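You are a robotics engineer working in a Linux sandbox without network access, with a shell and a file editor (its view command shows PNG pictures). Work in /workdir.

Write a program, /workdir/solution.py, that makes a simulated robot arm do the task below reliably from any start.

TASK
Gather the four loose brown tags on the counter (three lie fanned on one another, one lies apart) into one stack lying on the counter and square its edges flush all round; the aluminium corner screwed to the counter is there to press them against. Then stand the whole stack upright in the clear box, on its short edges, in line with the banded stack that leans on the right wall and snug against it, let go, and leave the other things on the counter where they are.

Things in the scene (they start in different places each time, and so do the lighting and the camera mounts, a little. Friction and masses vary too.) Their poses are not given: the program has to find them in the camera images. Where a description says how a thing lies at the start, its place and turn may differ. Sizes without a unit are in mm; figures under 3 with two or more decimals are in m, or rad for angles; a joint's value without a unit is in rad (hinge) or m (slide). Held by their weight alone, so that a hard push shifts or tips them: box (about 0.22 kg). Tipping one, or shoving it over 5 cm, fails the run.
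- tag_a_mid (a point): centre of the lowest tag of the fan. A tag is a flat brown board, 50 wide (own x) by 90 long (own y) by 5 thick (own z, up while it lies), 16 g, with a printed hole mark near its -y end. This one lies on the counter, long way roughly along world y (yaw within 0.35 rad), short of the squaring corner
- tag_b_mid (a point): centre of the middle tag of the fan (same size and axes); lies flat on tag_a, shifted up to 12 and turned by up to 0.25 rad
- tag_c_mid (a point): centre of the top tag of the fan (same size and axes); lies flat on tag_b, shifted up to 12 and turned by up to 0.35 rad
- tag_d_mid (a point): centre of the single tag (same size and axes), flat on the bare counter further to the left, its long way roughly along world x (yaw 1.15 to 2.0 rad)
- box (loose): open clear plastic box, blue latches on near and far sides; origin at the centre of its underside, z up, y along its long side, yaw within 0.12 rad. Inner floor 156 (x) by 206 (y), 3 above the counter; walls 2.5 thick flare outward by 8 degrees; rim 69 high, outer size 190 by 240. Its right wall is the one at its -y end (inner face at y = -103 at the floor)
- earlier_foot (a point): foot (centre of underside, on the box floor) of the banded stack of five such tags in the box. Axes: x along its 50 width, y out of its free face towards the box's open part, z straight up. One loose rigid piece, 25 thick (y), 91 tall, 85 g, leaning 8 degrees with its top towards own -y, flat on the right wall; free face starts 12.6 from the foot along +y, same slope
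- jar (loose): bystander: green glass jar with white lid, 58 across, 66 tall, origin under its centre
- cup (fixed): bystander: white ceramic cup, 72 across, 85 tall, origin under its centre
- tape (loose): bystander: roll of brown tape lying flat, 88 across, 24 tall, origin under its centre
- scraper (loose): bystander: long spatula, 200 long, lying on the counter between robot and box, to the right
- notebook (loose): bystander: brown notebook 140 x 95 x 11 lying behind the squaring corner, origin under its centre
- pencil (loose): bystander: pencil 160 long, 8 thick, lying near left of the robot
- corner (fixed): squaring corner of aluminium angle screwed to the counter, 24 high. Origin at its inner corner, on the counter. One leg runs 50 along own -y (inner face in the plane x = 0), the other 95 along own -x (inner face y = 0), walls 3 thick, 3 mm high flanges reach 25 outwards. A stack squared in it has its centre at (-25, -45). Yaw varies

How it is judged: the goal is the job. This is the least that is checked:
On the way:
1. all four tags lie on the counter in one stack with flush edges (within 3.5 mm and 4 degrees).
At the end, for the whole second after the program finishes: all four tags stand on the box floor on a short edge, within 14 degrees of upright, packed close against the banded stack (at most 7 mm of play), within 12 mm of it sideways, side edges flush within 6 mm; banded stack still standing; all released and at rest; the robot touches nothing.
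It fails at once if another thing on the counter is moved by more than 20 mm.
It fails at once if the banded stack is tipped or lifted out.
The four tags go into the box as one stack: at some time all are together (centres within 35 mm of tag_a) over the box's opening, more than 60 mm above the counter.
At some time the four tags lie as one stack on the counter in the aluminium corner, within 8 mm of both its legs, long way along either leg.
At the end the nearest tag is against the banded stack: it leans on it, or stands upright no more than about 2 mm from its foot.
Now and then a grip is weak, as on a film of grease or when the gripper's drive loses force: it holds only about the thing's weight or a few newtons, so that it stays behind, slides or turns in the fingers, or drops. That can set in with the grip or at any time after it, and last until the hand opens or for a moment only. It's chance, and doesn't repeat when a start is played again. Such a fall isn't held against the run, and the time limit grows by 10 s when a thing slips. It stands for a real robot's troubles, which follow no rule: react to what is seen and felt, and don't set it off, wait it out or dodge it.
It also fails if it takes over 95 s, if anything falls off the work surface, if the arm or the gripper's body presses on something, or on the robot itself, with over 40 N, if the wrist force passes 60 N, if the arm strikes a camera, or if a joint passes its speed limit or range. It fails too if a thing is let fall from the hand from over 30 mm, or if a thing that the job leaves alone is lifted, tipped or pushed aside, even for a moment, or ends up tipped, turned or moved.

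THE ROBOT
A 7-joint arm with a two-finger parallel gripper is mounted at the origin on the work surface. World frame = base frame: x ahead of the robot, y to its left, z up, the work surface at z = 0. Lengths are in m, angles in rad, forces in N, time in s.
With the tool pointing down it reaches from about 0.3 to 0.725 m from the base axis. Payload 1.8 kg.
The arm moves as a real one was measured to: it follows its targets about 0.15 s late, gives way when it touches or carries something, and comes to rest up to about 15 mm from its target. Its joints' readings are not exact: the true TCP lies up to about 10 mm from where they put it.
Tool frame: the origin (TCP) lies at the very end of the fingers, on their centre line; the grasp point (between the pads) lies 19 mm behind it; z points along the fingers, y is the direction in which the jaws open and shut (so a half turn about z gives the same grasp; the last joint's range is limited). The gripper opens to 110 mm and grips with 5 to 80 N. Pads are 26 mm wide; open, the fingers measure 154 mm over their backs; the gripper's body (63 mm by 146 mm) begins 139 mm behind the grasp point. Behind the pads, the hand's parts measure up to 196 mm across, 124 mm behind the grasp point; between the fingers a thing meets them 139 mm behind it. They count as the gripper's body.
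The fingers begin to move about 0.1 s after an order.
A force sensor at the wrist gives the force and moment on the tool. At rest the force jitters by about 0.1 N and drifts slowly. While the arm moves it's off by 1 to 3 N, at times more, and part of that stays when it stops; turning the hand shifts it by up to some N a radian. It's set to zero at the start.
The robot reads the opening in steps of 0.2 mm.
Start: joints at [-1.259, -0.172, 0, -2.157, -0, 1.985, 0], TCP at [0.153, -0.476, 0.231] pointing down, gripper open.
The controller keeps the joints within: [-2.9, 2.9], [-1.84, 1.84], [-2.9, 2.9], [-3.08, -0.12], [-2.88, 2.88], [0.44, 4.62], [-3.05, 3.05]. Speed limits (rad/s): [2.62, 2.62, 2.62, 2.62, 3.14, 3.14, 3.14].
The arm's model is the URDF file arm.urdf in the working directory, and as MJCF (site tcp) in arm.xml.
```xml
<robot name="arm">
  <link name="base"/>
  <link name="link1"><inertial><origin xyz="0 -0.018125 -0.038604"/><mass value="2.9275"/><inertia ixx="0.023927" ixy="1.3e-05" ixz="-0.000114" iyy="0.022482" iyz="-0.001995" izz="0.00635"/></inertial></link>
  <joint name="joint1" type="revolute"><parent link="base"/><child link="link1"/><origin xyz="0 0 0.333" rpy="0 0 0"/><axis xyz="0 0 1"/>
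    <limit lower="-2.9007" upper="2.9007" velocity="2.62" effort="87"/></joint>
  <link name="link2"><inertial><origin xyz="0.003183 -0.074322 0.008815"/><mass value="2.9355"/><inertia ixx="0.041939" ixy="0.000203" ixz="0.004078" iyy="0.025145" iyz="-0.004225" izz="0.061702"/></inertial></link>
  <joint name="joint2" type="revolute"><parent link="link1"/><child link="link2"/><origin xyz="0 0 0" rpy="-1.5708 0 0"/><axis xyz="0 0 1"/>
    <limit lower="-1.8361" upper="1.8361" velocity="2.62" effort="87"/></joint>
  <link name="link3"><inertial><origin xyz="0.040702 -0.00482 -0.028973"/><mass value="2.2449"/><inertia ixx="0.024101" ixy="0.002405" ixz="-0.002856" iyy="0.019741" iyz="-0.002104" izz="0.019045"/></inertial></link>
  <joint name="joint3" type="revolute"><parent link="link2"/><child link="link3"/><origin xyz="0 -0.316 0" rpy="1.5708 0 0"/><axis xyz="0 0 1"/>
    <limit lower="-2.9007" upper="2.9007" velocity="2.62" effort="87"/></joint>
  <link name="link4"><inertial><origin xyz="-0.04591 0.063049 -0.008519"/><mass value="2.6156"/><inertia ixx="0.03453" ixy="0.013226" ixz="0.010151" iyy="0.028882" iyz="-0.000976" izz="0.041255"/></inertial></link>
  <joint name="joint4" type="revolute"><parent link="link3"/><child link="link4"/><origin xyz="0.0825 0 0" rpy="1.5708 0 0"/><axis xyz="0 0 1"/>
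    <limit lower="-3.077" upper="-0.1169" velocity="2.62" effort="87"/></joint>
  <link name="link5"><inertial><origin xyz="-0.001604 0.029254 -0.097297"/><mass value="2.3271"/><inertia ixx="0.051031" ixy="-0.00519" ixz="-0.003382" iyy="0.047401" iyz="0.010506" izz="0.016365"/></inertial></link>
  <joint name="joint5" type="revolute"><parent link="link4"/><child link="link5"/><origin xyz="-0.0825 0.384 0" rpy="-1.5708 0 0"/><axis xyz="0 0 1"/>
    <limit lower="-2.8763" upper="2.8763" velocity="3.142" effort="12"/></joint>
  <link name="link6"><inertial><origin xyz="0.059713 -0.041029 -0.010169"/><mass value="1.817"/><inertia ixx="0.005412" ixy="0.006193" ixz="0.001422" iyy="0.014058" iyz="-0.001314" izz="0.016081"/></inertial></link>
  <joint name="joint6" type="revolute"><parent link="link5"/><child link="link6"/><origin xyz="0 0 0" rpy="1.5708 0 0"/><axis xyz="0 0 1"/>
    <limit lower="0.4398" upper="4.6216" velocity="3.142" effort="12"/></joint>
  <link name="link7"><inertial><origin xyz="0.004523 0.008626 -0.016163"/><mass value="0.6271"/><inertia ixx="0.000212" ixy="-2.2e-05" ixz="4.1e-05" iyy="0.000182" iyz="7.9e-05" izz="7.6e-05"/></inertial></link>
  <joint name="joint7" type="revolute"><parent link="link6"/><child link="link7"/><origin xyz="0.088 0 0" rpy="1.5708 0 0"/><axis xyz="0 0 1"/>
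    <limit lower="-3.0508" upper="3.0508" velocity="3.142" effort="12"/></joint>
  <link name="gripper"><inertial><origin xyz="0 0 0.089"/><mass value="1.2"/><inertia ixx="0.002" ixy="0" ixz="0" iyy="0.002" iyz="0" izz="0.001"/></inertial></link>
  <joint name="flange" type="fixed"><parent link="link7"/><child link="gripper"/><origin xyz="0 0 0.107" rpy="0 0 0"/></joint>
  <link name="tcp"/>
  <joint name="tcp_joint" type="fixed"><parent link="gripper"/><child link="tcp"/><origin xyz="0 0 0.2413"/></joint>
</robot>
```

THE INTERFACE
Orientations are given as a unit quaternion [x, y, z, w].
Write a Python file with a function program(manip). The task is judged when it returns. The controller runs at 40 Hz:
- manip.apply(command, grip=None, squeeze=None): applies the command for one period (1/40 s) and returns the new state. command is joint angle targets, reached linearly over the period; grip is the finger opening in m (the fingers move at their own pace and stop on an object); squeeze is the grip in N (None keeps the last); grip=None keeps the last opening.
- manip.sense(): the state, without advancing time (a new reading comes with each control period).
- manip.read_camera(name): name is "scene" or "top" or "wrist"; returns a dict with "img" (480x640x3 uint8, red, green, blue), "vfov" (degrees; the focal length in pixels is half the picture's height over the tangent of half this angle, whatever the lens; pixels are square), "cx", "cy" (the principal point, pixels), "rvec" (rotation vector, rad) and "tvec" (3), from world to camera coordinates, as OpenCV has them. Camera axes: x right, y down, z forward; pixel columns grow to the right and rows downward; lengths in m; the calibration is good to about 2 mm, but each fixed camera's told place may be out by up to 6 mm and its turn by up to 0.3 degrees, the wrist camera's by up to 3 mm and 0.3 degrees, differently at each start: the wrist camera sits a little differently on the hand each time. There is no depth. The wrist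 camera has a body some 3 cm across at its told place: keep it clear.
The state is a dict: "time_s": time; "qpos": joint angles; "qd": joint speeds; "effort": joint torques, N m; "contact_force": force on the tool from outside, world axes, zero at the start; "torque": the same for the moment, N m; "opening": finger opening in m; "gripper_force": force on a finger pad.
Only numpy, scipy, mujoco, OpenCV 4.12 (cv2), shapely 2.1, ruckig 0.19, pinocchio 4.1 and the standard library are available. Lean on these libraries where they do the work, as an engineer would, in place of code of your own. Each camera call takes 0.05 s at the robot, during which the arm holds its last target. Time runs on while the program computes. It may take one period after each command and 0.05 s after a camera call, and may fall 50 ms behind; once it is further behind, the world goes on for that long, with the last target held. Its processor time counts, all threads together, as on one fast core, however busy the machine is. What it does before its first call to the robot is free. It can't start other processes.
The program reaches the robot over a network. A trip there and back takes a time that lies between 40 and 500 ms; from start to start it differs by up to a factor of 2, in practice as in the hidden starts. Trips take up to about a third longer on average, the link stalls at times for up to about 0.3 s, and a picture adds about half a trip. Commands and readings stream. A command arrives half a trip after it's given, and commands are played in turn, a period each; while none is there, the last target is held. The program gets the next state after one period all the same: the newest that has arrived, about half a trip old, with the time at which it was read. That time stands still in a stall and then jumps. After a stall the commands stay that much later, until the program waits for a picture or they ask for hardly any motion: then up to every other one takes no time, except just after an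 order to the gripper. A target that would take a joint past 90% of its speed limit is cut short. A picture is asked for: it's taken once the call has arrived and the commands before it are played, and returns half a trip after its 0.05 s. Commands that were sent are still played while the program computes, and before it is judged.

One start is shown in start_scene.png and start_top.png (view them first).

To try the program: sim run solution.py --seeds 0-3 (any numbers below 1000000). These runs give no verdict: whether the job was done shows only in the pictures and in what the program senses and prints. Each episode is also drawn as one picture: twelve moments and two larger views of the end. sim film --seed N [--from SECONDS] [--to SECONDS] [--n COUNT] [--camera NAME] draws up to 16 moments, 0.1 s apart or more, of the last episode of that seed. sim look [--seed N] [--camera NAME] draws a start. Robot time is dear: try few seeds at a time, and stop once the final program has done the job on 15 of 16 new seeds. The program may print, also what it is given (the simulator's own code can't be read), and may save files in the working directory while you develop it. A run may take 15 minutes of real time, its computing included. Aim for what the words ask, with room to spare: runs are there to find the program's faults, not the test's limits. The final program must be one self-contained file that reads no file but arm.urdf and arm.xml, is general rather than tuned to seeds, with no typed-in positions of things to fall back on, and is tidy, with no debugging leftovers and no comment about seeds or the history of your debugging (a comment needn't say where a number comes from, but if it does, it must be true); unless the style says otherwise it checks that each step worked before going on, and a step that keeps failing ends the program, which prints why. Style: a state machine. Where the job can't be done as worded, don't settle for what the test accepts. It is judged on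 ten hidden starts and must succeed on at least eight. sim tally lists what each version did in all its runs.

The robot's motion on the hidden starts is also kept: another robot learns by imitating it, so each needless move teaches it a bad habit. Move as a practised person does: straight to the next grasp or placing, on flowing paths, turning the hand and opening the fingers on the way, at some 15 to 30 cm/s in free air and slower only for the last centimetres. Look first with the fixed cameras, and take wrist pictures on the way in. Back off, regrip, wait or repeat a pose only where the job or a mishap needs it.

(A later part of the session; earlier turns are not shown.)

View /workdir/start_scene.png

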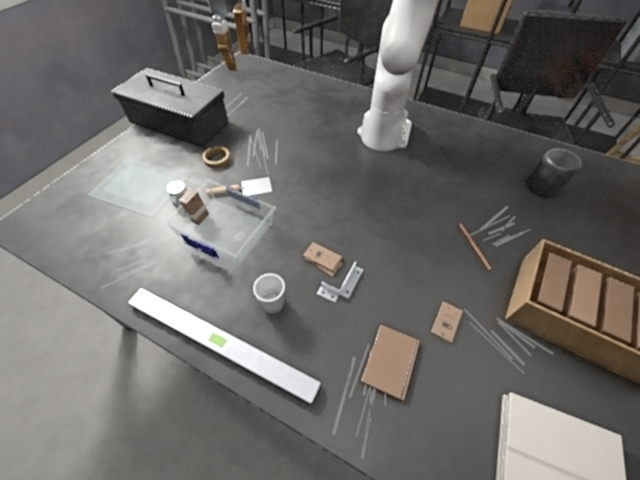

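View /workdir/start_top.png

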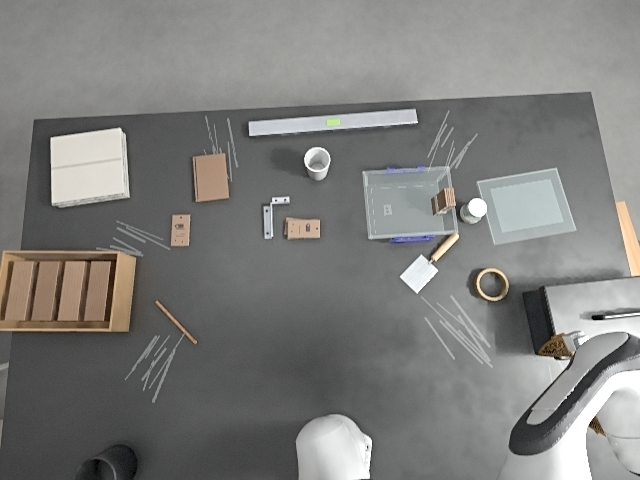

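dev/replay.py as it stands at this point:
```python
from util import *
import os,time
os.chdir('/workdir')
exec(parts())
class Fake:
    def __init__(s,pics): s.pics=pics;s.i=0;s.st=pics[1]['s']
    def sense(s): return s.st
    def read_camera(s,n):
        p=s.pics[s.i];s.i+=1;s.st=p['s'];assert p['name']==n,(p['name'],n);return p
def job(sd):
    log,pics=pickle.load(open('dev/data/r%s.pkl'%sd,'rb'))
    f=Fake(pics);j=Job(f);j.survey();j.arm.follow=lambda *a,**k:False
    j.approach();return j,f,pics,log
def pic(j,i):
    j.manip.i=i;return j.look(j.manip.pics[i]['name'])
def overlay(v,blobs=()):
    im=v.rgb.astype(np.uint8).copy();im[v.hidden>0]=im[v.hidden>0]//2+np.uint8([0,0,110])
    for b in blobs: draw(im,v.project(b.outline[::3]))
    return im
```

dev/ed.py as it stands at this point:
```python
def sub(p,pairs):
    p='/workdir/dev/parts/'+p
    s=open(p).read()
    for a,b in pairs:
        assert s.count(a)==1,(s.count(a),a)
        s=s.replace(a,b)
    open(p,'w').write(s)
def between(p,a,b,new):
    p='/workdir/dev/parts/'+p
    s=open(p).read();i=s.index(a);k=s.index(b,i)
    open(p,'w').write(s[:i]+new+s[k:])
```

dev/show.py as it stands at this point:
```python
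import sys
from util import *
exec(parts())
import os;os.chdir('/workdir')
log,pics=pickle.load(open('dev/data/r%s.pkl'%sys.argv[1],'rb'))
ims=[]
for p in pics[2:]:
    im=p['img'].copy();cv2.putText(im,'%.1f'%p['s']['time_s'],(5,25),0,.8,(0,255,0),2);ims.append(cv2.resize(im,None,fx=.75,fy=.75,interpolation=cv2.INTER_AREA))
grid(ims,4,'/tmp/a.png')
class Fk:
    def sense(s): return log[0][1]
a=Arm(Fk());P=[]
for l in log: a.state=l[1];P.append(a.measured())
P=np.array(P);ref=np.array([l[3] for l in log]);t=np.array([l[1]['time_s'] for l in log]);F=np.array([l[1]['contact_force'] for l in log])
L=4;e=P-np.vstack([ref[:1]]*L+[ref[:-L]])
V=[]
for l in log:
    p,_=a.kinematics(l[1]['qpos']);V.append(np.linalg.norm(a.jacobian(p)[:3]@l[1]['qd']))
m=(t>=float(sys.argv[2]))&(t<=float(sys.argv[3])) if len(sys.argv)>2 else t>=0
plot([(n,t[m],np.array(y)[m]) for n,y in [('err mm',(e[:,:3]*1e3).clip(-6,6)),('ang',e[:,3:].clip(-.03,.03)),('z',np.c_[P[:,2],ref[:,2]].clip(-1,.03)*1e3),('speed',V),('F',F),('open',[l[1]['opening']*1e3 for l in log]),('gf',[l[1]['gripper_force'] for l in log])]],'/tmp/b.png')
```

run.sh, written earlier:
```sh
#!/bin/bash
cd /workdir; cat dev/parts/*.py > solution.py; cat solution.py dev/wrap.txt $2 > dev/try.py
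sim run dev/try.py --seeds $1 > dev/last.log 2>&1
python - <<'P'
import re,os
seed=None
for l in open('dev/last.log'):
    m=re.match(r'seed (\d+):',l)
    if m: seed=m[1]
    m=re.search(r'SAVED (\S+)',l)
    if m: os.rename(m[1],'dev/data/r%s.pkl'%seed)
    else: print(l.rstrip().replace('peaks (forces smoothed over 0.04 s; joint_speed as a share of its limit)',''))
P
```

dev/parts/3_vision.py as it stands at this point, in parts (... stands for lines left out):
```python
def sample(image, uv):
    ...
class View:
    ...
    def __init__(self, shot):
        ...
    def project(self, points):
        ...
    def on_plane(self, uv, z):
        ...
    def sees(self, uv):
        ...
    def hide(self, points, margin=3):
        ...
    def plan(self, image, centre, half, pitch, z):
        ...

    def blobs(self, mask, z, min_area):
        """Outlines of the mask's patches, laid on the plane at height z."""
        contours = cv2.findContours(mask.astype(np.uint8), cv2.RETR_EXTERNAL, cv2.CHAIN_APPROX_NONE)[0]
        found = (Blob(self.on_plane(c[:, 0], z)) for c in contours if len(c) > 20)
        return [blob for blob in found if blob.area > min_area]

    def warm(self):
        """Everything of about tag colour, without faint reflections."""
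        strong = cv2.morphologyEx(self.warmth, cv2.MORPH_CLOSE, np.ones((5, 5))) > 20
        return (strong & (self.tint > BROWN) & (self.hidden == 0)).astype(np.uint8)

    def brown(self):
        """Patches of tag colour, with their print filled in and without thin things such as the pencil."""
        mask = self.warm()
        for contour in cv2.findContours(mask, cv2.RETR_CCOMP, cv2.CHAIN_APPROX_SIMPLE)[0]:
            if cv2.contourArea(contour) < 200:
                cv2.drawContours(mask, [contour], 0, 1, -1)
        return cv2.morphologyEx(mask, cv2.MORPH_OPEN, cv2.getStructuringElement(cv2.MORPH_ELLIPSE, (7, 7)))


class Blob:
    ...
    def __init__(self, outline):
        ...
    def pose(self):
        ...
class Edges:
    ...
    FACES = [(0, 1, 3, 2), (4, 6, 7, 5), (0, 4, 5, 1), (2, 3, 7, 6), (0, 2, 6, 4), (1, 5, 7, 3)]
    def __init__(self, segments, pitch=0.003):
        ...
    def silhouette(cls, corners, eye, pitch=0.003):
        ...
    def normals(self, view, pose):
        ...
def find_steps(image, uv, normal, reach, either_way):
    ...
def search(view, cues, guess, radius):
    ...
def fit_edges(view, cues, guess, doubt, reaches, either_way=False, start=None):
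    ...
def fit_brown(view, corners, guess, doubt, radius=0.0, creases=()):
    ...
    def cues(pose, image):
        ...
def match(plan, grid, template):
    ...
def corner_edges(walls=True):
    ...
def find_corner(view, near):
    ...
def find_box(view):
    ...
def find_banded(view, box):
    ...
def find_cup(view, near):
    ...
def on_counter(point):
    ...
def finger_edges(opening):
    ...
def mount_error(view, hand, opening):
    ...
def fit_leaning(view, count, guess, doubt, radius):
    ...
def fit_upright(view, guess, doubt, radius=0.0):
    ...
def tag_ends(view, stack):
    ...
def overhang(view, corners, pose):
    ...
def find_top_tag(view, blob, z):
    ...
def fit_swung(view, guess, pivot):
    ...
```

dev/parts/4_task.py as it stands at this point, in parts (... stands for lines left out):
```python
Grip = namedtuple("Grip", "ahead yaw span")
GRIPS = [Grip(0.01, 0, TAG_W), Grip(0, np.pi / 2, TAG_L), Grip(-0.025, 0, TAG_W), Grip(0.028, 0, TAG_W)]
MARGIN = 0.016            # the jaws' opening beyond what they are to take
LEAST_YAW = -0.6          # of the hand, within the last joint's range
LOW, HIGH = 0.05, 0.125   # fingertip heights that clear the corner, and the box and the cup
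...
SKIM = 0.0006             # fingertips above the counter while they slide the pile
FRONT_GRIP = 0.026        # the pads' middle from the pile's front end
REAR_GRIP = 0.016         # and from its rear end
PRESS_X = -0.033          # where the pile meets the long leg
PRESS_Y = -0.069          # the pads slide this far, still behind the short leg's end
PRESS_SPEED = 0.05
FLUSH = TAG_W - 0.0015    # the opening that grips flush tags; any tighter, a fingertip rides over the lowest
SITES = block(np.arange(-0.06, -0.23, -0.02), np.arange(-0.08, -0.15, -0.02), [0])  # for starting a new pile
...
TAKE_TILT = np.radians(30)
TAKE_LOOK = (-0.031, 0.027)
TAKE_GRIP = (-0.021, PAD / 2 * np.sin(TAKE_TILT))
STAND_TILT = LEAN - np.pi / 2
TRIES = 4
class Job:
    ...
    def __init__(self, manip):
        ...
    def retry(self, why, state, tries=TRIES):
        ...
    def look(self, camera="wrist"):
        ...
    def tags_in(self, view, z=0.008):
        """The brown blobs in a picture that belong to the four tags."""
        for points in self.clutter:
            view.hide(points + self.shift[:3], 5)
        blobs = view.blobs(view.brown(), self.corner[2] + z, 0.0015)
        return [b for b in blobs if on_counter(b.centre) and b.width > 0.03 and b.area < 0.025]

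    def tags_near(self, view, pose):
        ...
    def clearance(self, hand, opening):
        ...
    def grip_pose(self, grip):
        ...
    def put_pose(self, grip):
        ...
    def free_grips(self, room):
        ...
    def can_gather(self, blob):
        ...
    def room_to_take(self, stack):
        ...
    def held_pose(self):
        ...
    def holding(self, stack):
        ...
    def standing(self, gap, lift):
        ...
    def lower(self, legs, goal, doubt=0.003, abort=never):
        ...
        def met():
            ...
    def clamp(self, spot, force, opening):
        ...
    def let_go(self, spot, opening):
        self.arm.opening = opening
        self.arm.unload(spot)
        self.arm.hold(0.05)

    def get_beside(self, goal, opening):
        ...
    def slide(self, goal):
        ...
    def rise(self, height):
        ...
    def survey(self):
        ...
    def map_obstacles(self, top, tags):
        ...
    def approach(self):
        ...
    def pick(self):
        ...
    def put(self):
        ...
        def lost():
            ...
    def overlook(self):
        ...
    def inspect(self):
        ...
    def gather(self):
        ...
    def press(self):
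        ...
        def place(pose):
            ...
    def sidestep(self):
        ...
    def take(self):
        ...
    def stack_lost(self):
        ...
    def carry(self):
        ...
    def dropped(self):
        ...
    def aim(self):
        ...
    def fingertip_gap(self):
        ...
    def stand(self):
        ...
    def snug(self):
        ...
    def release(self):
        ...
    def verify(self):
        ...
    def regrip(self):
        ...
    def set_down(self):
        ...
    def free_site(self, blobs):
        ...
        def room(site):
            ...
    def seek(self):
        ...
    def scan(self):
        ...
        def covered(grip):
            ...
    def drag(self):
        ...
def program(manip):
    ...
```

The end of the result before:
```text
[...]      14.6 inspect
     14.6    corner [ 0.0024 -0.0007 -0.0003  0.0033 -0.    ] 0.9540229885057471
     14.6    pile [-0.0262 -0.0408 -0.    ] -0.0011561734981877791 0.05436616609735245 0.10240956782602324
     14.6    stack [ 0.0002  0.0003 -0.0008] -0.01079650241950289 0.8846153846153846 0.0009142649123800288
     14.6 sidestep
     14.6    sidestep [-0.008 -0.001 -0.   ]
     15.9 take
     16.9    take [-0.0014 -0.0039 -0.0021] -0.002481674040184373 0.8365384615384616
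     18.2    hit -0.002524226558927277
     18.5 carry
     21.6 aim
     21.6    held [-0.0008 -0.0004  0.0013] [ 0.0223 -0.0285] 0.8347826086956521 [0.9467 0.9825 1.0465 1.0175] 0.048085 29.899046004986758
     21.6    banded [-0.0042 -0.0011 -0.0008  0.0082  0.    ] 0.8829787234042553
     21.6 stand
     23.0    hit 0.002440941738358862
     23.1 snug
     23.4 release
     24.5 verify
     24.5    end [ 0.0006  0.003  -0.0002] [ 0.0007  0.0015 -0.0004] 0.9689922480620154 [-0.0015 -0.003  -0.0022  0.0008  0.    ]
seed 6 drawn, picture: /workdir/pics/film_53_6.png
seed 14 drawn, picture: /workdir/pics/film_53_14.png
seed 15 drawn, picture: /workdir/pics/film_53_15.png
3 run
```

```bash
cd /workdir/dev; cat > t9.py <<'P'
from replay import *
ims=[]
for sd,ii in ((15,(3,)),(14,(4,)),(6,(4,))):
    j,f,pics,log=job(sd)
    for i in ii:
        v=pic(j,i);b=j.tags_in(v);ims.append(overlay(v,b));print(i,[(to_local(j.corner,x.pose()[:3]),round(x.yaw-j.corner[3],2),round(x.width,3),round(x.length,3),j.can_gather(x)) for x in b],pics[i]['s']['opening'])
for sd in (15,14,6):
    log,pics=pickle.load(open('dev/data/r%s.pkl'%sd,'rb'));ims.append(cv2.resize(pics[-1]['img'][190:382,212:468],None,fx=2.5,fy=2.5,interpolation=cv2.INTER_CUBIC))
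grid(ims,3,'/tmp/a.png')
P
python t9.py
```

View /tmp/a.png

```text
   tag [ 0.0086 -0.0041  0.0005  0.0101 -0.    ] 1.0 Grip(ahead=0.01, yaw=0, span=0.05)
3 [(array([-0.0375, -0.0555, -0.0005]), np.float64(-0.66), np.float64(0.093), np.float64(0.191), np.False_)] 0.07987
   tag [ 0.0108 -0.0055  0.001   0.0184 -0.    ] 1.0 Grip(ahead=0.01, yaw=0, span=0.05)
4 [(array([-0.0284, -0.0452, -0.001 ]), np.float64(0.02), np.float64(0.062), np.float64(0.102), np.True_)] 0.065689
   tag [ 0.012  -0.0005  0.0025  0.0128 -0.    ] 1.0 Grip(ahead=0.01, yaw=0, span=0.05)
4 [(array([-0.0316, -0.0443, -0.0025]), np.float64(0.01), np.float64(0.054), np.float64(0.102), np.True_)] 0.06585200000000001
```

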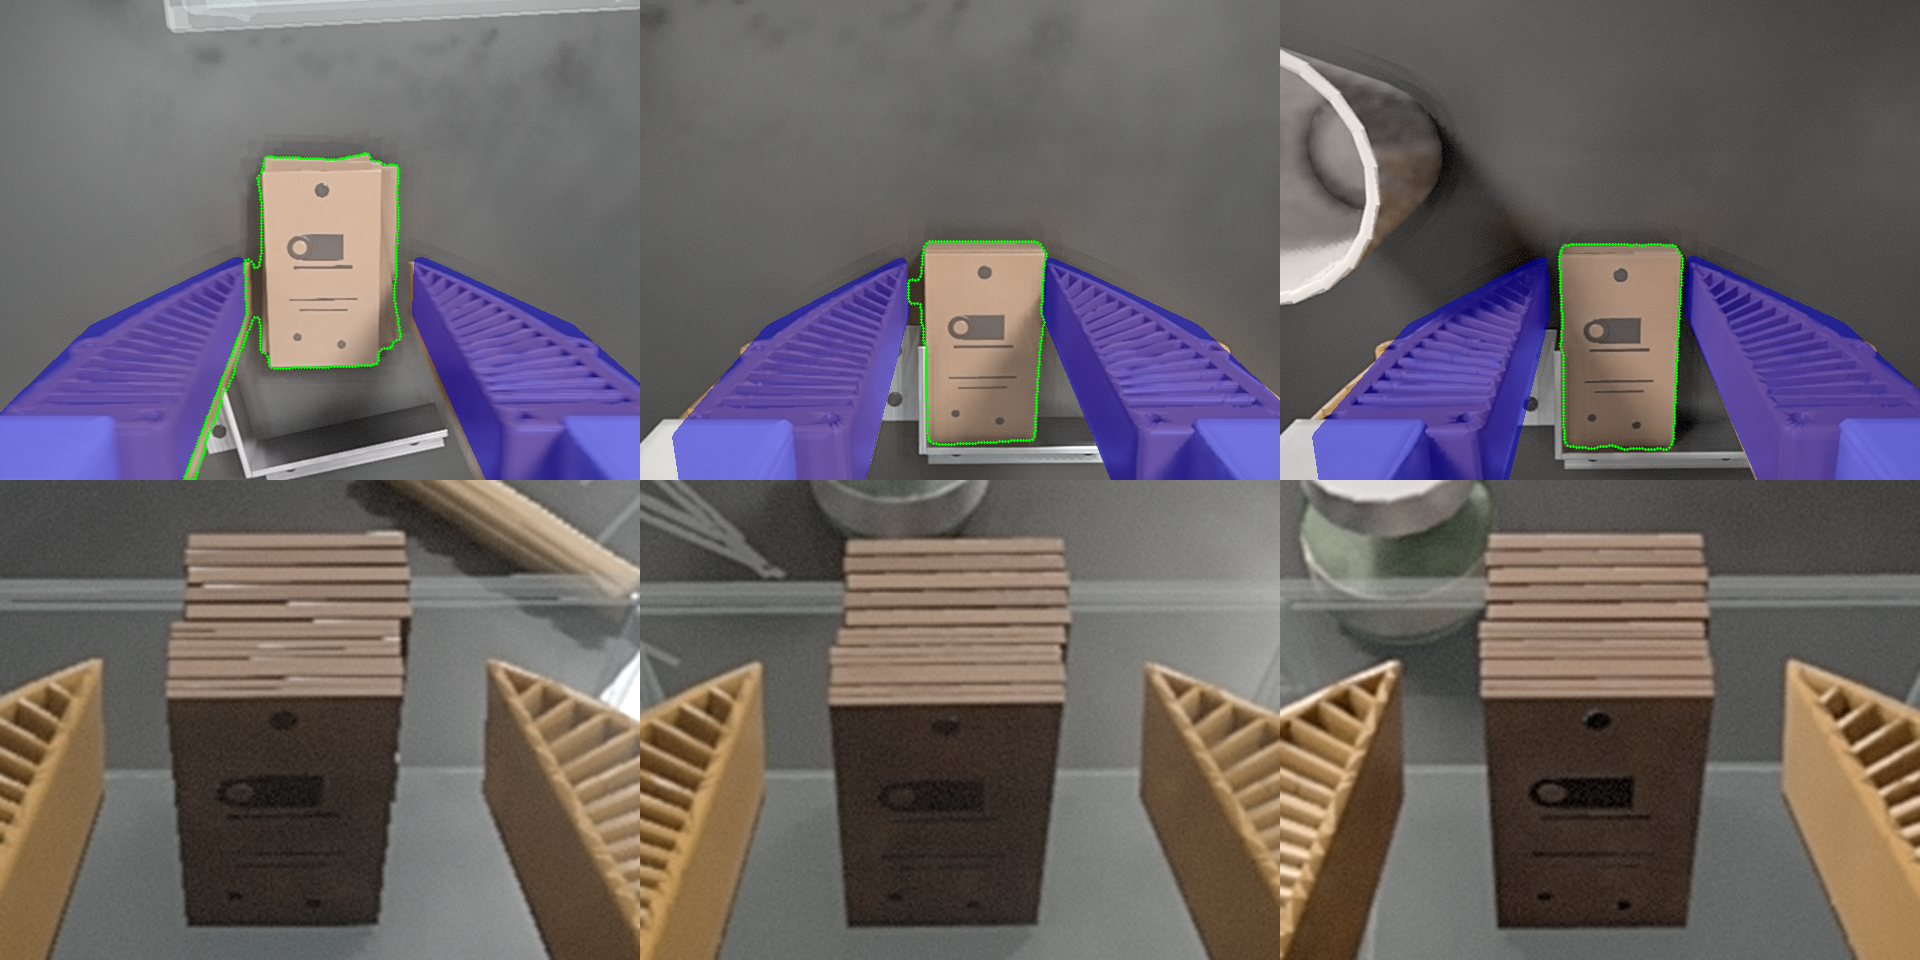

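```bash
cd /workdir/dev; python - <<'P'
from ed import *
sub('3_vision.py',[('''    def warm(self):
        """Everything of about tag colour, without faint reflections."""
        strong = cv2.morphologyEx(self.warmth, cv2.MORPH_CLOSE, np.ones((5, 5))) > 20
        return (strong & (self.tint > BROWN) & (self.hidden == 0)).astype(np.uint8)

    def brown(self):
        """Patches of tag colour, with their print filled in and without thin things such as the pencil."""
        mask = self.warm()
''','''    def warm(self, share=0.0):
        """Everything of about tag colour, without faint reflections: at least `share` as strong as most of it."""
        strength = cv2.morphologyEx(self.warmth, cv2.MORPH_CLOSE, np.ones((5, 5)))
        mask = (strength > 20) & (self.tint > BROWN) & (self.hidden == 0)
        if mask.any():
            mask &= strength > share * np.median(strength[mask])
        return mask.astype(np.uint8)

    def brown(self, share=0.0):
        """Patches of tag colour, with their print filled in and without thin things such as the pencil."""
        mask = self.warm(share)
''')])
sub('4_task.py',[('view.blobs(view.brown(), self.corner','view.blobs(view.brown(0.52), self.corner'),
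('''        self.arm.unload(spot)
        self.arm.hold(0.05)''','''        self.arm.unload(spot)
        self.arm.hold(0.1)''')])
P
cat > t9.py <<'P'
from replay import *
ims=[]
for sd in (15,14,6,1,2,3,4,5,7,8,9,10,11,12,13,18):
    j,f,pics,log=job(sd)
    for i in (3,4):
        if pics[i]['name']!='wrist':continue
        v=pic(j,i);b=j.tags_in(v);ims.append(overlay(v,b)[100:,200:460]);w=v.warmth[v.brown(.52)>0]
        print(sd,i,[(round(x.width,3),round(x.length,3)) for x in b],np.percentile(w,[3,10,50]).round())
grid(ims,8,'/tmp/a.png')
P
python t9.py | grep -v tag | sed 's/np.float64//g'
```

View /tmp/a.png

```text
15 3 [((0.066), (0.104))] [28. 36. 51.]
15 4 [((0.067), (0.099))] [32. 41. 54.]
14 3 [((0.063), (0.108))] [31. 39. 55.]
14 4 [((0.055), (0.102))] [25. 29. 44.]
6 3 [((0.066), (0.106))] [26. 31. 49.]
6 4 [((0.054), (0.102))] [21. 24. 35.]
1 3 [((0.066), (0.107))] [31. 41. 52.]
1 4 [((0.056), (0.104))] [29. 37. 50.]
2 3 [((0.061), (0.105))] [33. 43. 57.]
2 4 [((0.053), (0.101))] [28. 36. 50.]
3 3 [((0.064), (0.106))] [31. 41. 54.]
3 4 [((0.053), (0.102))] [29. 37. 51.]
4 3 [((0.058), (0.108))] [29. 37. 50.]
4 4 [((0.054), (0.101))] [24. 30. 43.]
5 3 [((0.062), (0.103))] [28. 32. 49.]
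5 4 [((0.054), (0.101))] [22. 26. 37.]
7 3 [((0.065), (0.106))] [31. 40. 53.]
7 4 [((0.053), (0.1))] [28. 36. 49.]
8 3 [((0.062), (0.106))] [32. 41. 54.]
8 4 [((0.054), (0.102))] [26. 34. 46.]
9 3 [((0.059), (0.101))] [30. 38. 52.]
9 4 [((0.057), (0.103))] [26. 33. 47.]
10 3 [((0.066), (0.107))] [29. 38. 50.]
10 4 [((0.053), (0.1))] [24. 31. 43.]
11 3 [((0.065), (0.108))] [34. 43. 58.]
11 4 [((0.053), (0.102))] [26. 34. 47.]
12 3 [((0.062), (0.102))] [30. 36. 54.]
12 4 [((0.054), (0.103))] [22. 27. 37.]
13 3 [((0.058), (0.102))] [31. 39. 53.]
13 4 [((0.054), (0.103))] [26. 32. 45.]
18 3 [((0.062), (0.106))] [26. 31. 47.]
18 4 [((0.054), (0.101))] [23. 28. 40.]
```

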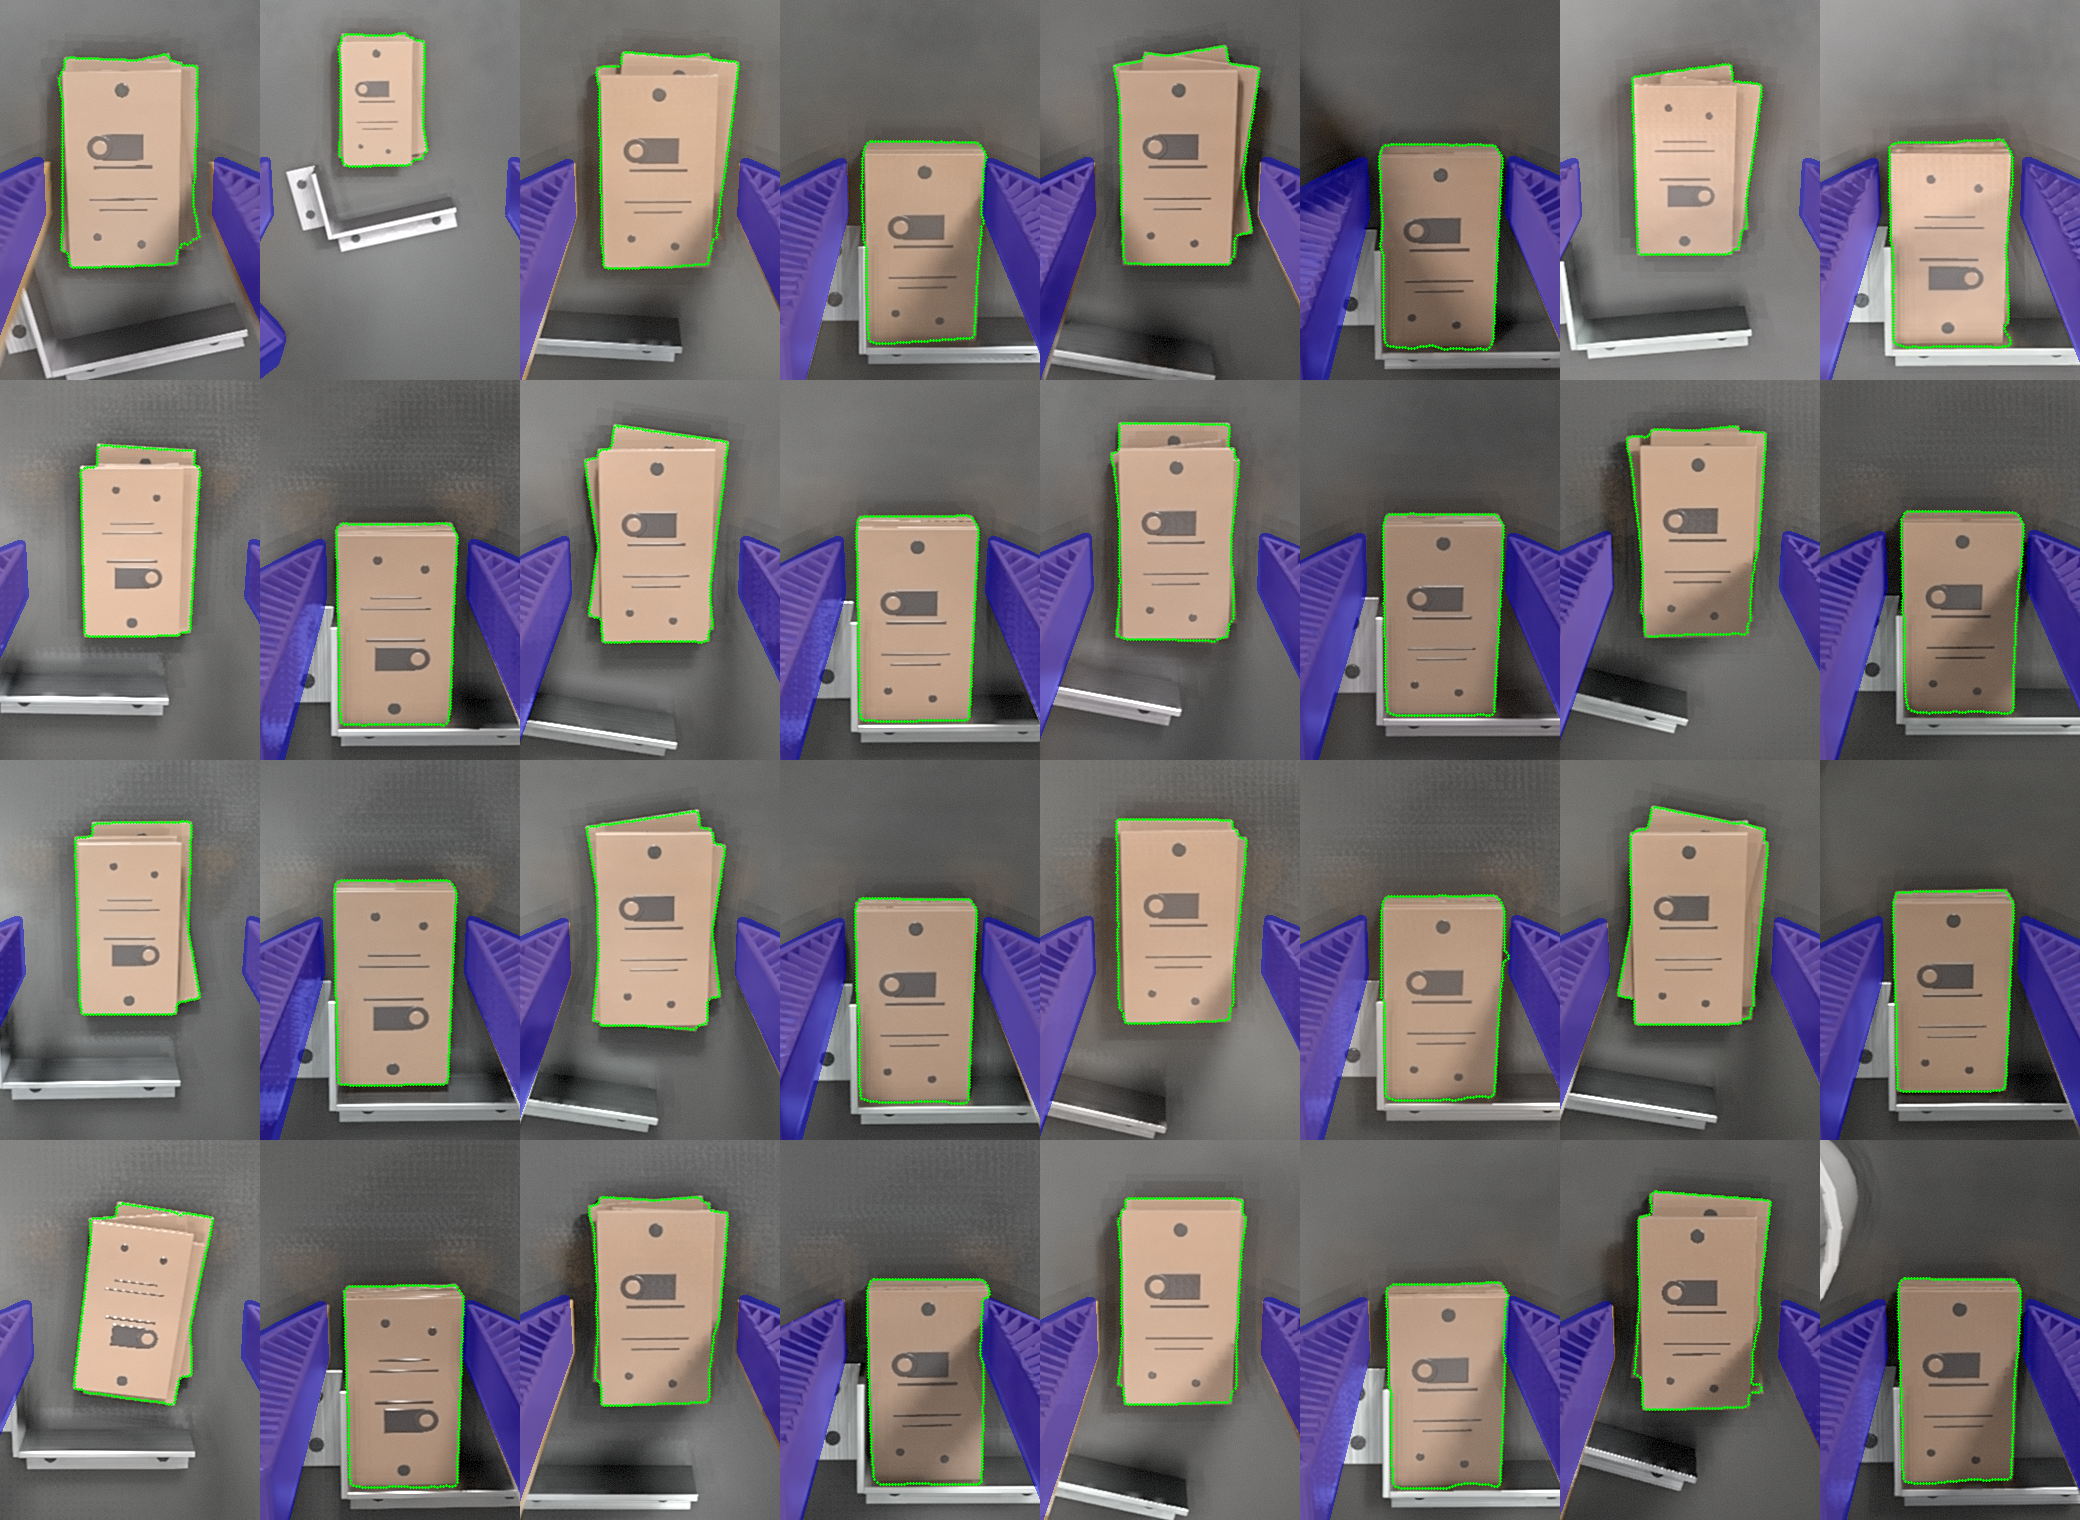

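```bash
cd /workdir; (cat dev/p_drop.txt; echo "_AT,_DUR,_OPEN=88,12,0.051") > /tmp/p.txt; dev/run.sh 16 /tmp/p.txt | cut -c1-250 | tail -n +20; (cat dev/p_drop.txt; echo "_AT,_DUR,_OPEN=26,20,0.0499") > /tmp/p.txt; dev/run.sh 17 /tmp/p.txt | cut -c1-250 | tail -n +20; cd dev; python show.py 17; cp /tmp/a.png /tmp/c.png; python show.py 16
```

```text
     14.0    slid [-0.0273 -0.0724  0.0015] 0.048737 [-1.0152 -1.6229 -0.8553]
     14.3 inspect
     14.3    corner [-0.0006 -0.0012 -0.0002  0.0058  0.    ] 0.9529411764705882
     14.3    pile [-0.0227 -0.0405  0.    ] 0.03163847644869926 0.06250117957974854 0.1043039003100763
     14.3    stack [ 0.0001 -0.0001 -0.0001] -0.014771958205953326 0.8076923076923077 0.002309916046302408
     14.3 the stack is not square in the corner yet; going on with 'gather'
     14.3 gather
     14.3    room 0.0
     16.4 the pile lay too close to something to be patted; going on with 'inspect'
     16.4 inspect
     16.4    corner [0. 0. 0. 0. 0.] 0.0
     16.4    pile [-0.0673 -0.0691  0.    ] -0.017658290819621628 0.05539574901692035 0.1014768978144108
     16.4 gather
     16.4    room 0.017959090871181766
     19.0 press
     19.7    carried 0.048737 13.506858860693107 [ 0.3186 -0.6722 -0.3469] -0.033 [-0.033  -0.0832  0.0006]
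     20.2    pressed [-0.0338 -0.0732  0.0009] 0.049878 [-0.4176 -0.3022  0.3366]
     20.8    slid [-0.0248 -0.0668  0.0012] 0.049878 [-0.8261  0.2585  0.2606]
     21.0 inspect
     21.0    corner [ 0.      0.0001 -0.0002 -0.0015  0.    ] 0.9523809523809523
     21.0    pile [-0.0247 -0.0443  0.    ] 0.06128707047649492 0.06061525996987349 0.10200734802320813
     21.0    stack [ 0.0004  0.0024 -0.0001] 0.05283214161119842 0.8365384615384616 0.0022888544802090586
     21.0 the stack is not square in the corner yet; going on with 'gather'
     21.0 gather
     21.0    room 0.0
     23.1 the pile lay too close to something to be patted; going on with 'inspect'
     23.1 inspect
     23.1    corner [0. 0. 0. 0. 0.] 0.0
     23.1    pile [-0.069  -0.0692  0.    ] 0.03285467137086925 0.05538182667388014 0.10249157323612092
     23.1 gather
     23.1    room 0.021134661381473296
     25.8 press
     26.5    carried 0.048737 13.632063334111052 [-0.0711 -0.5533  0.1975] -0.033 [-0.033  -0.0841  0.0006]
     27.4    pressed [-0.0358 -0.0734  0.0006] 0.049552 [-2.8944 -7.9906  2.3641]
     28.0    slid [-0.0275 -0.0715  0.0015] 0.048737 [-1.5556 -1.3467 -0.4183]
     28.3 inspect
     28.3    corner [ 0.0001  0.0001 -0.0001 -0.0009  0.    ] 0.9529411764705882
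     28.3    pile [-0.0228 -0.0405  0.    ] 0.033654348241170216 0.06250442786039923 0.10407261767801004
     28.3    stack [ 0.0001 -0.0003 -0.0001] -0.012159791549907817 0.875 0.0023093514102901502
     28.3 the stack is not square in the corner yet; going on with 'gather'
     28.3 gather
     28.3    room 0.0
     30.3 the pile lay too close to something to be patted; going on with 'inspect'
     30.3 inspect
     30.3    corner [0. 0. 0. 0. 0.] 0.0
     30.3    pile [-0.0679 -0.0701  0.    ] 0.003488622021910158 0.05528400622947549 0.10125447857158348
     30.3 gather
     30.3    room 0.01924220574965478
     32.9 press
     33.6    carried 0.048737 13.76271736642769 [-0.2296 -0.8462  0.9043] -0.033 [-0.033  -0.0831  0.0006]
     34.0    pressed [-0.0332 -0.0736  0.001 ] 0.049878 [-0.6786 -0.5411  0.0204]
     34.6    slid [-0.0244 -0.0669  0.0014] 0.050041 [-1.0363  0.466   0.3233]
     34.9 inspect
     34.9    corner [-0.0001  0.     -0.0001  0.0009  0.    ] 0.9411764705882353
     34.9    pile [-0.0259 -0.0444  0.    ] 0.032989788618632325 0.05729881453677488 0.1022013710582567
     34.9    stack [ 0.0004  0.0029 -0.0004] 0.03818638483133037 0.8557692307692307 0.0018214250476660174
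     34.9 take
     36.3    take [-0.0031 -0.0033 -0.0027] -0.007036896483236195 0.7884615384615384
     37.6    hit -0.003060089903926356
     37.9 carry
     39.9 INDUCED: loose
     41.0 the stack slipped out of the fingers; going on with 'seek'
     41.0 seek
     43.6    seen wrist [-0.041  -0.4197] -0.52 0.103 0.119 False
     43.6 scan
     45.0    top tag [ 0.5617 -0.2004  0.0011  0.45    0.    ] [(Grip(ahead=0.01, yaw=0, span=0.05), 1), (Grip(ahead=-0.025, yaw=0, span=0.05), 1)]
     45.0 pick
     47.5    hit 0.010427673283599326
     47.8 put
     52.8    hit -0.015126490902283959
     53.0 seek
     54.9    seen wrist [-0.0576 -0.0859] -0.05 0.051 0.09 True
     54.9    seen top [-0.0557 -0.4122] -0.64 0.056 0.103 False
     54.9    seen top [-0.0655 -0.1106] 1.18 0.042 0.053 False
     54.9    seen scene [-0.0534 -0.0695] -0.05 0.055 0.09 True
     54.9 scan
     57.3    top tag [ 0.5408 -0.2016  0.0011 -0.5916  0.    ] [(Grip(ahead=0.028, yaw=0, span=0.05), 1)]
     57.3 pick
     60.4    hit -0.004121079937297333
     60.8 put
     65.5    hit -0.0098422453735438
     65.7 seek
     67.5    seen wrist [-0.0584 -0.088 ] -0.01 0.061 0.111 True
     67.5    seen top [-0.0637 -0.0995] -0.01 0.056 0.08 False
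     67.5    seen scene [-0.058 -0.075] 0.07 0.062 0.108 True
     67.5 overlook
     69.6 inspect
     69.6    corner [ 0.0007  0.0006 -0.0001 -0.005   0.    ] 0.8901098901098901
     69.6    pile [-0.0622 -0.0857  0.    ] 0.04279957057594451 0.06325406836640124 0.11334155397128587
     69.6 gather
     69.6    room 0.011683511259291544
     71.0    hit 7.305130825148898e-05
     72.6 press
     73.3    carried 0.048737 10.089782105205813 [ 0.4876 -0.0954 -0.6602] -0.033 [-0.033  -0.095   0.0006]
     74.3    pressed [-0.0346 -0.0737  0.0009] 0.049552 [-1.7432 -8.1033  1.3999]
     74.9    slid [-0.0273 -0.0722  0.0017] 0.048737 [-1.652  -1.2045 -0.3779]
     75.2 inspect
     75.2    corner [-0.0006 -0.0005 -0.0001  0.0051  0.    ] 0.9529411764705882
     75.2    pile [-0.0237 -0.0405  0.    ] 0.034955932083762555 0.06118230881099829 0.10501141955629888
     75.2    stack [ 0.0002  0.     -0.0007] -0.013073563456868054 0.8061224489795918 0.0018448371147666773
     75.2 take
     76.5    take [-0.003  -0.0052  0.    ] -0.0062893938936624885 0.8173076923076923
     77.9    hit -0.005590700679244304
     78.2 carry
     81.2 aim
     81.2    held [-0.0004  0.0014 -0.001 ] [ 0.015  -0.0228] 0.9727272727272728 [0.9689 0.9974 1.0026 1.0724] 0.047596 30.002461912165185
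     81.2    banded [ 0.0014 -0.0019 -0.0015  0.0065  0.    ] 0.9263157894736842
     81.2 stand
     82.7    hit 0.0020374018709880953
     82.8 snug
     83.1 release
     84.2 verify
     84.2    end [ 0.002   0.004  -0.0003] [ 0.0021  0.0015 -0.0007] 0.9922480620155039 [-0.0014 -0.0019 -0.0008  0.0039  0.    ]
seed 16 drawn, picture: /workdir/pics/film_54_16.png
1 run
     14.2    slid [-0.0258 -0.0701  0.0013] 0.048737 [-0.311  -0.3366 -0.4833]
     14.5 inspect
     14.5    corner [ 0.0001 -0.0013 -0.0002  0.0013  0.    ] 0.9534883720930233
     14.5    pile [-0.0264 -0.0411  0.    ] 0.0004668110210577399 0.054144901431750214 0.10019219567355783
     14.5    stack [ 0.0002 -0.0004 -0.0011] -0.011570817774237758 0.8461538461538461 0.0
     14.5 take
     15.8    take [-0.0028 -0.0056  0.0001] -0.006440372212335038 0.75
     17.2    hit -0.0044548485632509086
     17.5 carry
     18.1 INDUCED: loose
     20.5 aim
     20.5    held [0.0004 0.0005 0.0002] [-0.0076  0.0064] 0.38392857142857145 [0.9948 1.0023 1.0066 0.9977] 0.047596 29.99996118218405
     20.5    swung [-0.0002 -0.0309 -0.0278] [-0.0099 -1.448 ] 0.8032786885245902
     23.1 the stack has turned in the fingers; going on with 'aim'
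     23.1 aim
     23.1    held [-0.0002  0.0015  0.0024] [ 0.0004 -0.015 ] 0.5737704918032787 [1.1201 0.9331 1.0669 0.9065] 0.047596 29.999993333331076
     23.1    swung [-0.0005  0.0051  0.0048] [-0.0113 -0.0338] 0.782258064516129
     23.1    banded [-0.0084 -0.009  -0.0016 -0.0059 -0.    ] 0.8596491228070176
     23.1 stand
     24.6    hit 0.005010680804869522
     24.7 snug
     25.1 release
     27.6 verify
     27.6 the tags do not stand in the box; going on with 'seek'
     27.6 seek
     30.2    seen top [-0.0508 -0.1649] 0.2 0.085 0.172 False
     30.2    seen scene [-0.036  -0.1695] 0.19 0.09 0.176 False
     30.2 scan
     32.6    top tag [0.5718 0.0195 0.0014 0.25   0.    ] [(Grip(ahead=0.01, yaw=0, span=0.05), 0), (Grip(ahead=-0.025, yaw=0, span=0.05), 0), (Grip(ahead=0.028, yaw=0, span=0.05), 0)]
     32.6 pick
     35.6    hit -0.006972319190696557
     36.0 put
     40.4    hit -0.015191727480015783
     40.7 seek
     42.6    seen wrist [-0.1383 -0.0804] -0.05 0.05 0.09 True
     42.6    seen wrist [-0.0546 -0.125 ] -0.5 0.051 0.09 True
     42.6    seen top [-0.0592 -0.125 ] -0.58 0.054 0.091 True
     42.6    seen scene [-0.0463 -0.1285] -0.54 0.058 0.096 True
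     42.6    seen scene [-0.129  -0.0832] -0.05 0.058 0.095 True
     42.6 scan
     44.3    top tag [ 0.5474  0.1016  0.0014 -0.4916  0.    ] [(Grip(ahead=0.01, yaw=0, span=0.05), 0), (Grip(ahead=0, yaw=1.5707963267948966, span=0.09), 0), (Grip(ahead=-0.025, yaw=0, span=0.05), 0), (Grip(ahead=0.028, yaw=0, span=0.05), 0)]
     44.3 pick
     47.8    hit -0.006713445215341656
     48.1 put
     52.3    hit -0.01001982439152212
     52.6 seek
     54.5    seen wrist [-0.1382 -0.0814] -0.05 0.051 0.091 True
     54.5    seen scene [-0.1308 -0.0849] -0.07 0.062 0.098 True
     54.5 overlook
     56.5 inspect
     56.5    corner [-0.0018  0.001  -0.0001  0.0648 -0.    ] 0.33962264150943394
     56.5    pile [-0.1406 -0.0792  0.    ] -0.024113199490338726 0.05095458965549182 0.09120290070071843
     56.5 gather
     56.5    room 0.05065233509670358
     58.0    hit -6.7827809679415e-05
     59.4 press
     61.2    carried 0.048737 7.231735048990231 [ 0.2759 -0.533   1.2151] -0.033 [-0.033  -0.0727  0.0006]
     61.4    pressed [-0.0345 -0.0737  0.0009] 0.049063 [ 0.3084 -3.3838  1.4906]
     62.1    slid [-0.0272 -0.0741  0.0014] 0.048737 [-0.9057 -1.4613  0.6503]
     62.3 inspect
     62.3    corner [-0.0003 -0.     -0.0001 -0.0017  0.    ] 0.9534883720930233
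     62.3    pile [-0.0262 -0.0451  0.    ] 0.011276334747724472 0.0527318502740135 0.09318393707731853
     62.3    stack [ 0.     -0.0032  0.0004] -0.014993297076325345 0.7857142857142857 0.0027777207455181693
     62.3 the stack is not square in the corner yet; going on with 'gather'
     62.3 gather
     62.3    room 0.0
     64.1 the pile lay too close to something to be patted; going on with 'inspect'
     64.1 inspect
     64.1    corner [0. 0. 0. 0. 0.] 0.0
     64.1    pile [-0.0683 -0.0776  0.    ] -0.003879718918251361 0.05091625389675658 0.09259327043166486
     64.1 gather
     64.1    room 0.021681028827469695
     66.5 press
     67.3    carried 0.048737 8.271874522324651 [ 0.3278 -0.9105  1.1594] -0.033 [-0.033  -0.0736  0.0006]
     68.2    pressed [-0.0352 -0.0736  0.0009] 0.049226 [-1.8001 -8.8787  2.8614]
     68.9    slid [-0.0271 -0.0724  0.002 ] 0.048737 [-0.0752 -1.3116 -0.1305]
     69.1 inspect
     69.1    corner [ 0.0001  0.0002 -0.0002  0.0009  0.    ] 0.9534883720930233
     69.1    pile [-0.0259 -0.0451  0.    ] 0.035271959481667434 0.05203377967474265 0.09419592473872593
     69.1    stack [-0.0011 -0.0042  0.0016] 0.005276957442836173 0.47115384615384615 0.003398053279627207
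     69.1 the stack is not square in the corner yet; going on with 'gather'
     69.1 gather
     69.1    room 0.0
     70.9 the pile lay too close to something to be patted; going on with 'inspect'
     70.9 inspect
     70.9    corner [0. 0. 0. 0. 0.] 0.0
     70.9    pile [-0.0683 -0.078   0.    ] 0.010399274407564423 0.05100006562754711 0.09286291817663443
     70.9 gather
     70.9    room 0.022073853596643454
     73.3 press
     74.1    carried 0.048737 7.899342114542378 [ 0.1971 -0.8464  0.8927] -0.033 [-0.033  -0.0737  0.0006]
     75.0    pressed [-0.0351 -0.0727  0.001 ] 0.049063 [-2.3923 -9.7348  3.1403]
     75.6    slid [-0.027  -0.0698  0.0023] 0.048737 [-0.7891 -0.7627 -0.2449]
     75.9 inspect
     75.9    corner [ 0.0001  0.     -0.0001 -0.0029  0.    ] 0.9534883720930233
     75.9    pile [-0.0259 -0.0404  0.    ] 0.029866264849531067 0.052447620050291355 0.10261119301080152
     75.9    stack [-0.0001 -0.0031  0.0004] -0.011820893354046763 0.8365384615384616 0.0023024875250593534
     75.9 the stack is not square in the corner yet; going on with 'gather'
     75.9 gather
     75.9    room 0.0
     77.9 the pile lay too close to something to be patted; going on with 'inspect'
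     77.9 inspect
     77.9    corner [0. 0. 0. 0. 0.] 0.0
     77.9    pile [-0.0676 -0.0748  0.    ] -0.008673621209866443 0.05101318564156043 0.09292909412444988
     77.9 gather
     77.9    room 0.02095627277721257
     80.3 press
     81.2    carried 0.048737 8.063815733894444 [ 0.3409 -0.5237  1.1747] -0.033 [-0.033  -0.0738  0.0006]
     81.5    pressed [-0.0337 -0.0734  0.0014] 0.049715 [-0.4831 -0.2558  0.971 ]
     82.1    slid [-0.024  -0.0675  0.0015] 0.049878 [ 0.1179 -0.0056  0.3922]
     82.4 inspect
     82.4    corner [ 0.     -0.     -0.      0.0005  0.    ] 0.9534883720930233
     82.4    pile [-0.0255 -0.0472  0.    ] 0.07642305864523569 0.05236475418686726 0.0933735245791142
     82.4    stack [-0.0009 -0.0029  0.0001] 0.050809576056428066 0.4230769230769231 0.004128856472922403
     82.4 the stack is not square in the corner yet; going on with 'gather'
     82.4 gather
     82.4    room 0.0
     84.5 the pile lay too close to something to be patted; going on with 'inspect'
     84.5 inspect
     84.5    corner [0. 0. 0. 0. 0.] 0.0
     84.5    pile [-0.0681 -0.0741  0.    ] 0.005674154929937496 0.05101948834989234 0.09268375932574675
     84.5 gather
     84.5    room 0.021922608367544127
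     86.9 press
     87.7    carried 0.048737 7.677683722065325 [ 0.4046 -0.2108 -0.1805] -0.033 [-0.033  -0.0746  0.0006]
     88.9    pressed [-0.0361 -0.0737  0.001 ] 0.049226 [-1.5386 -7.9606  2.3542]
     89.6    slid [-0.0276 -0.0728  0.002 ] 0.048737 [-0.9457 -1.5765  0.3242]
     89.9 inspect
     89.9    corner [-0.0001  0.0001 -0.0001  0.0019  0.    ] 0.9534883720930233
     89.9    pile [-0.0257 -0.0453  0.    ] 0.0324673301926454 0.05201319987572128 0.09373639493838234
     89.9    stack [-0.001  -0.0046  0.0023] 0.004724985602530922 0.5096153846153846 0.0034131124981223635
     89.9 the stack is not square in the corner yet; going on with 'gather'
     89.9 gather
     89.9    room 0.0
     91.8 Stopped: the pile lay too close to something to be patted, 5 times
seed 17 drawn, picture: /workdir/pics/film_55_17.png
1 run
```

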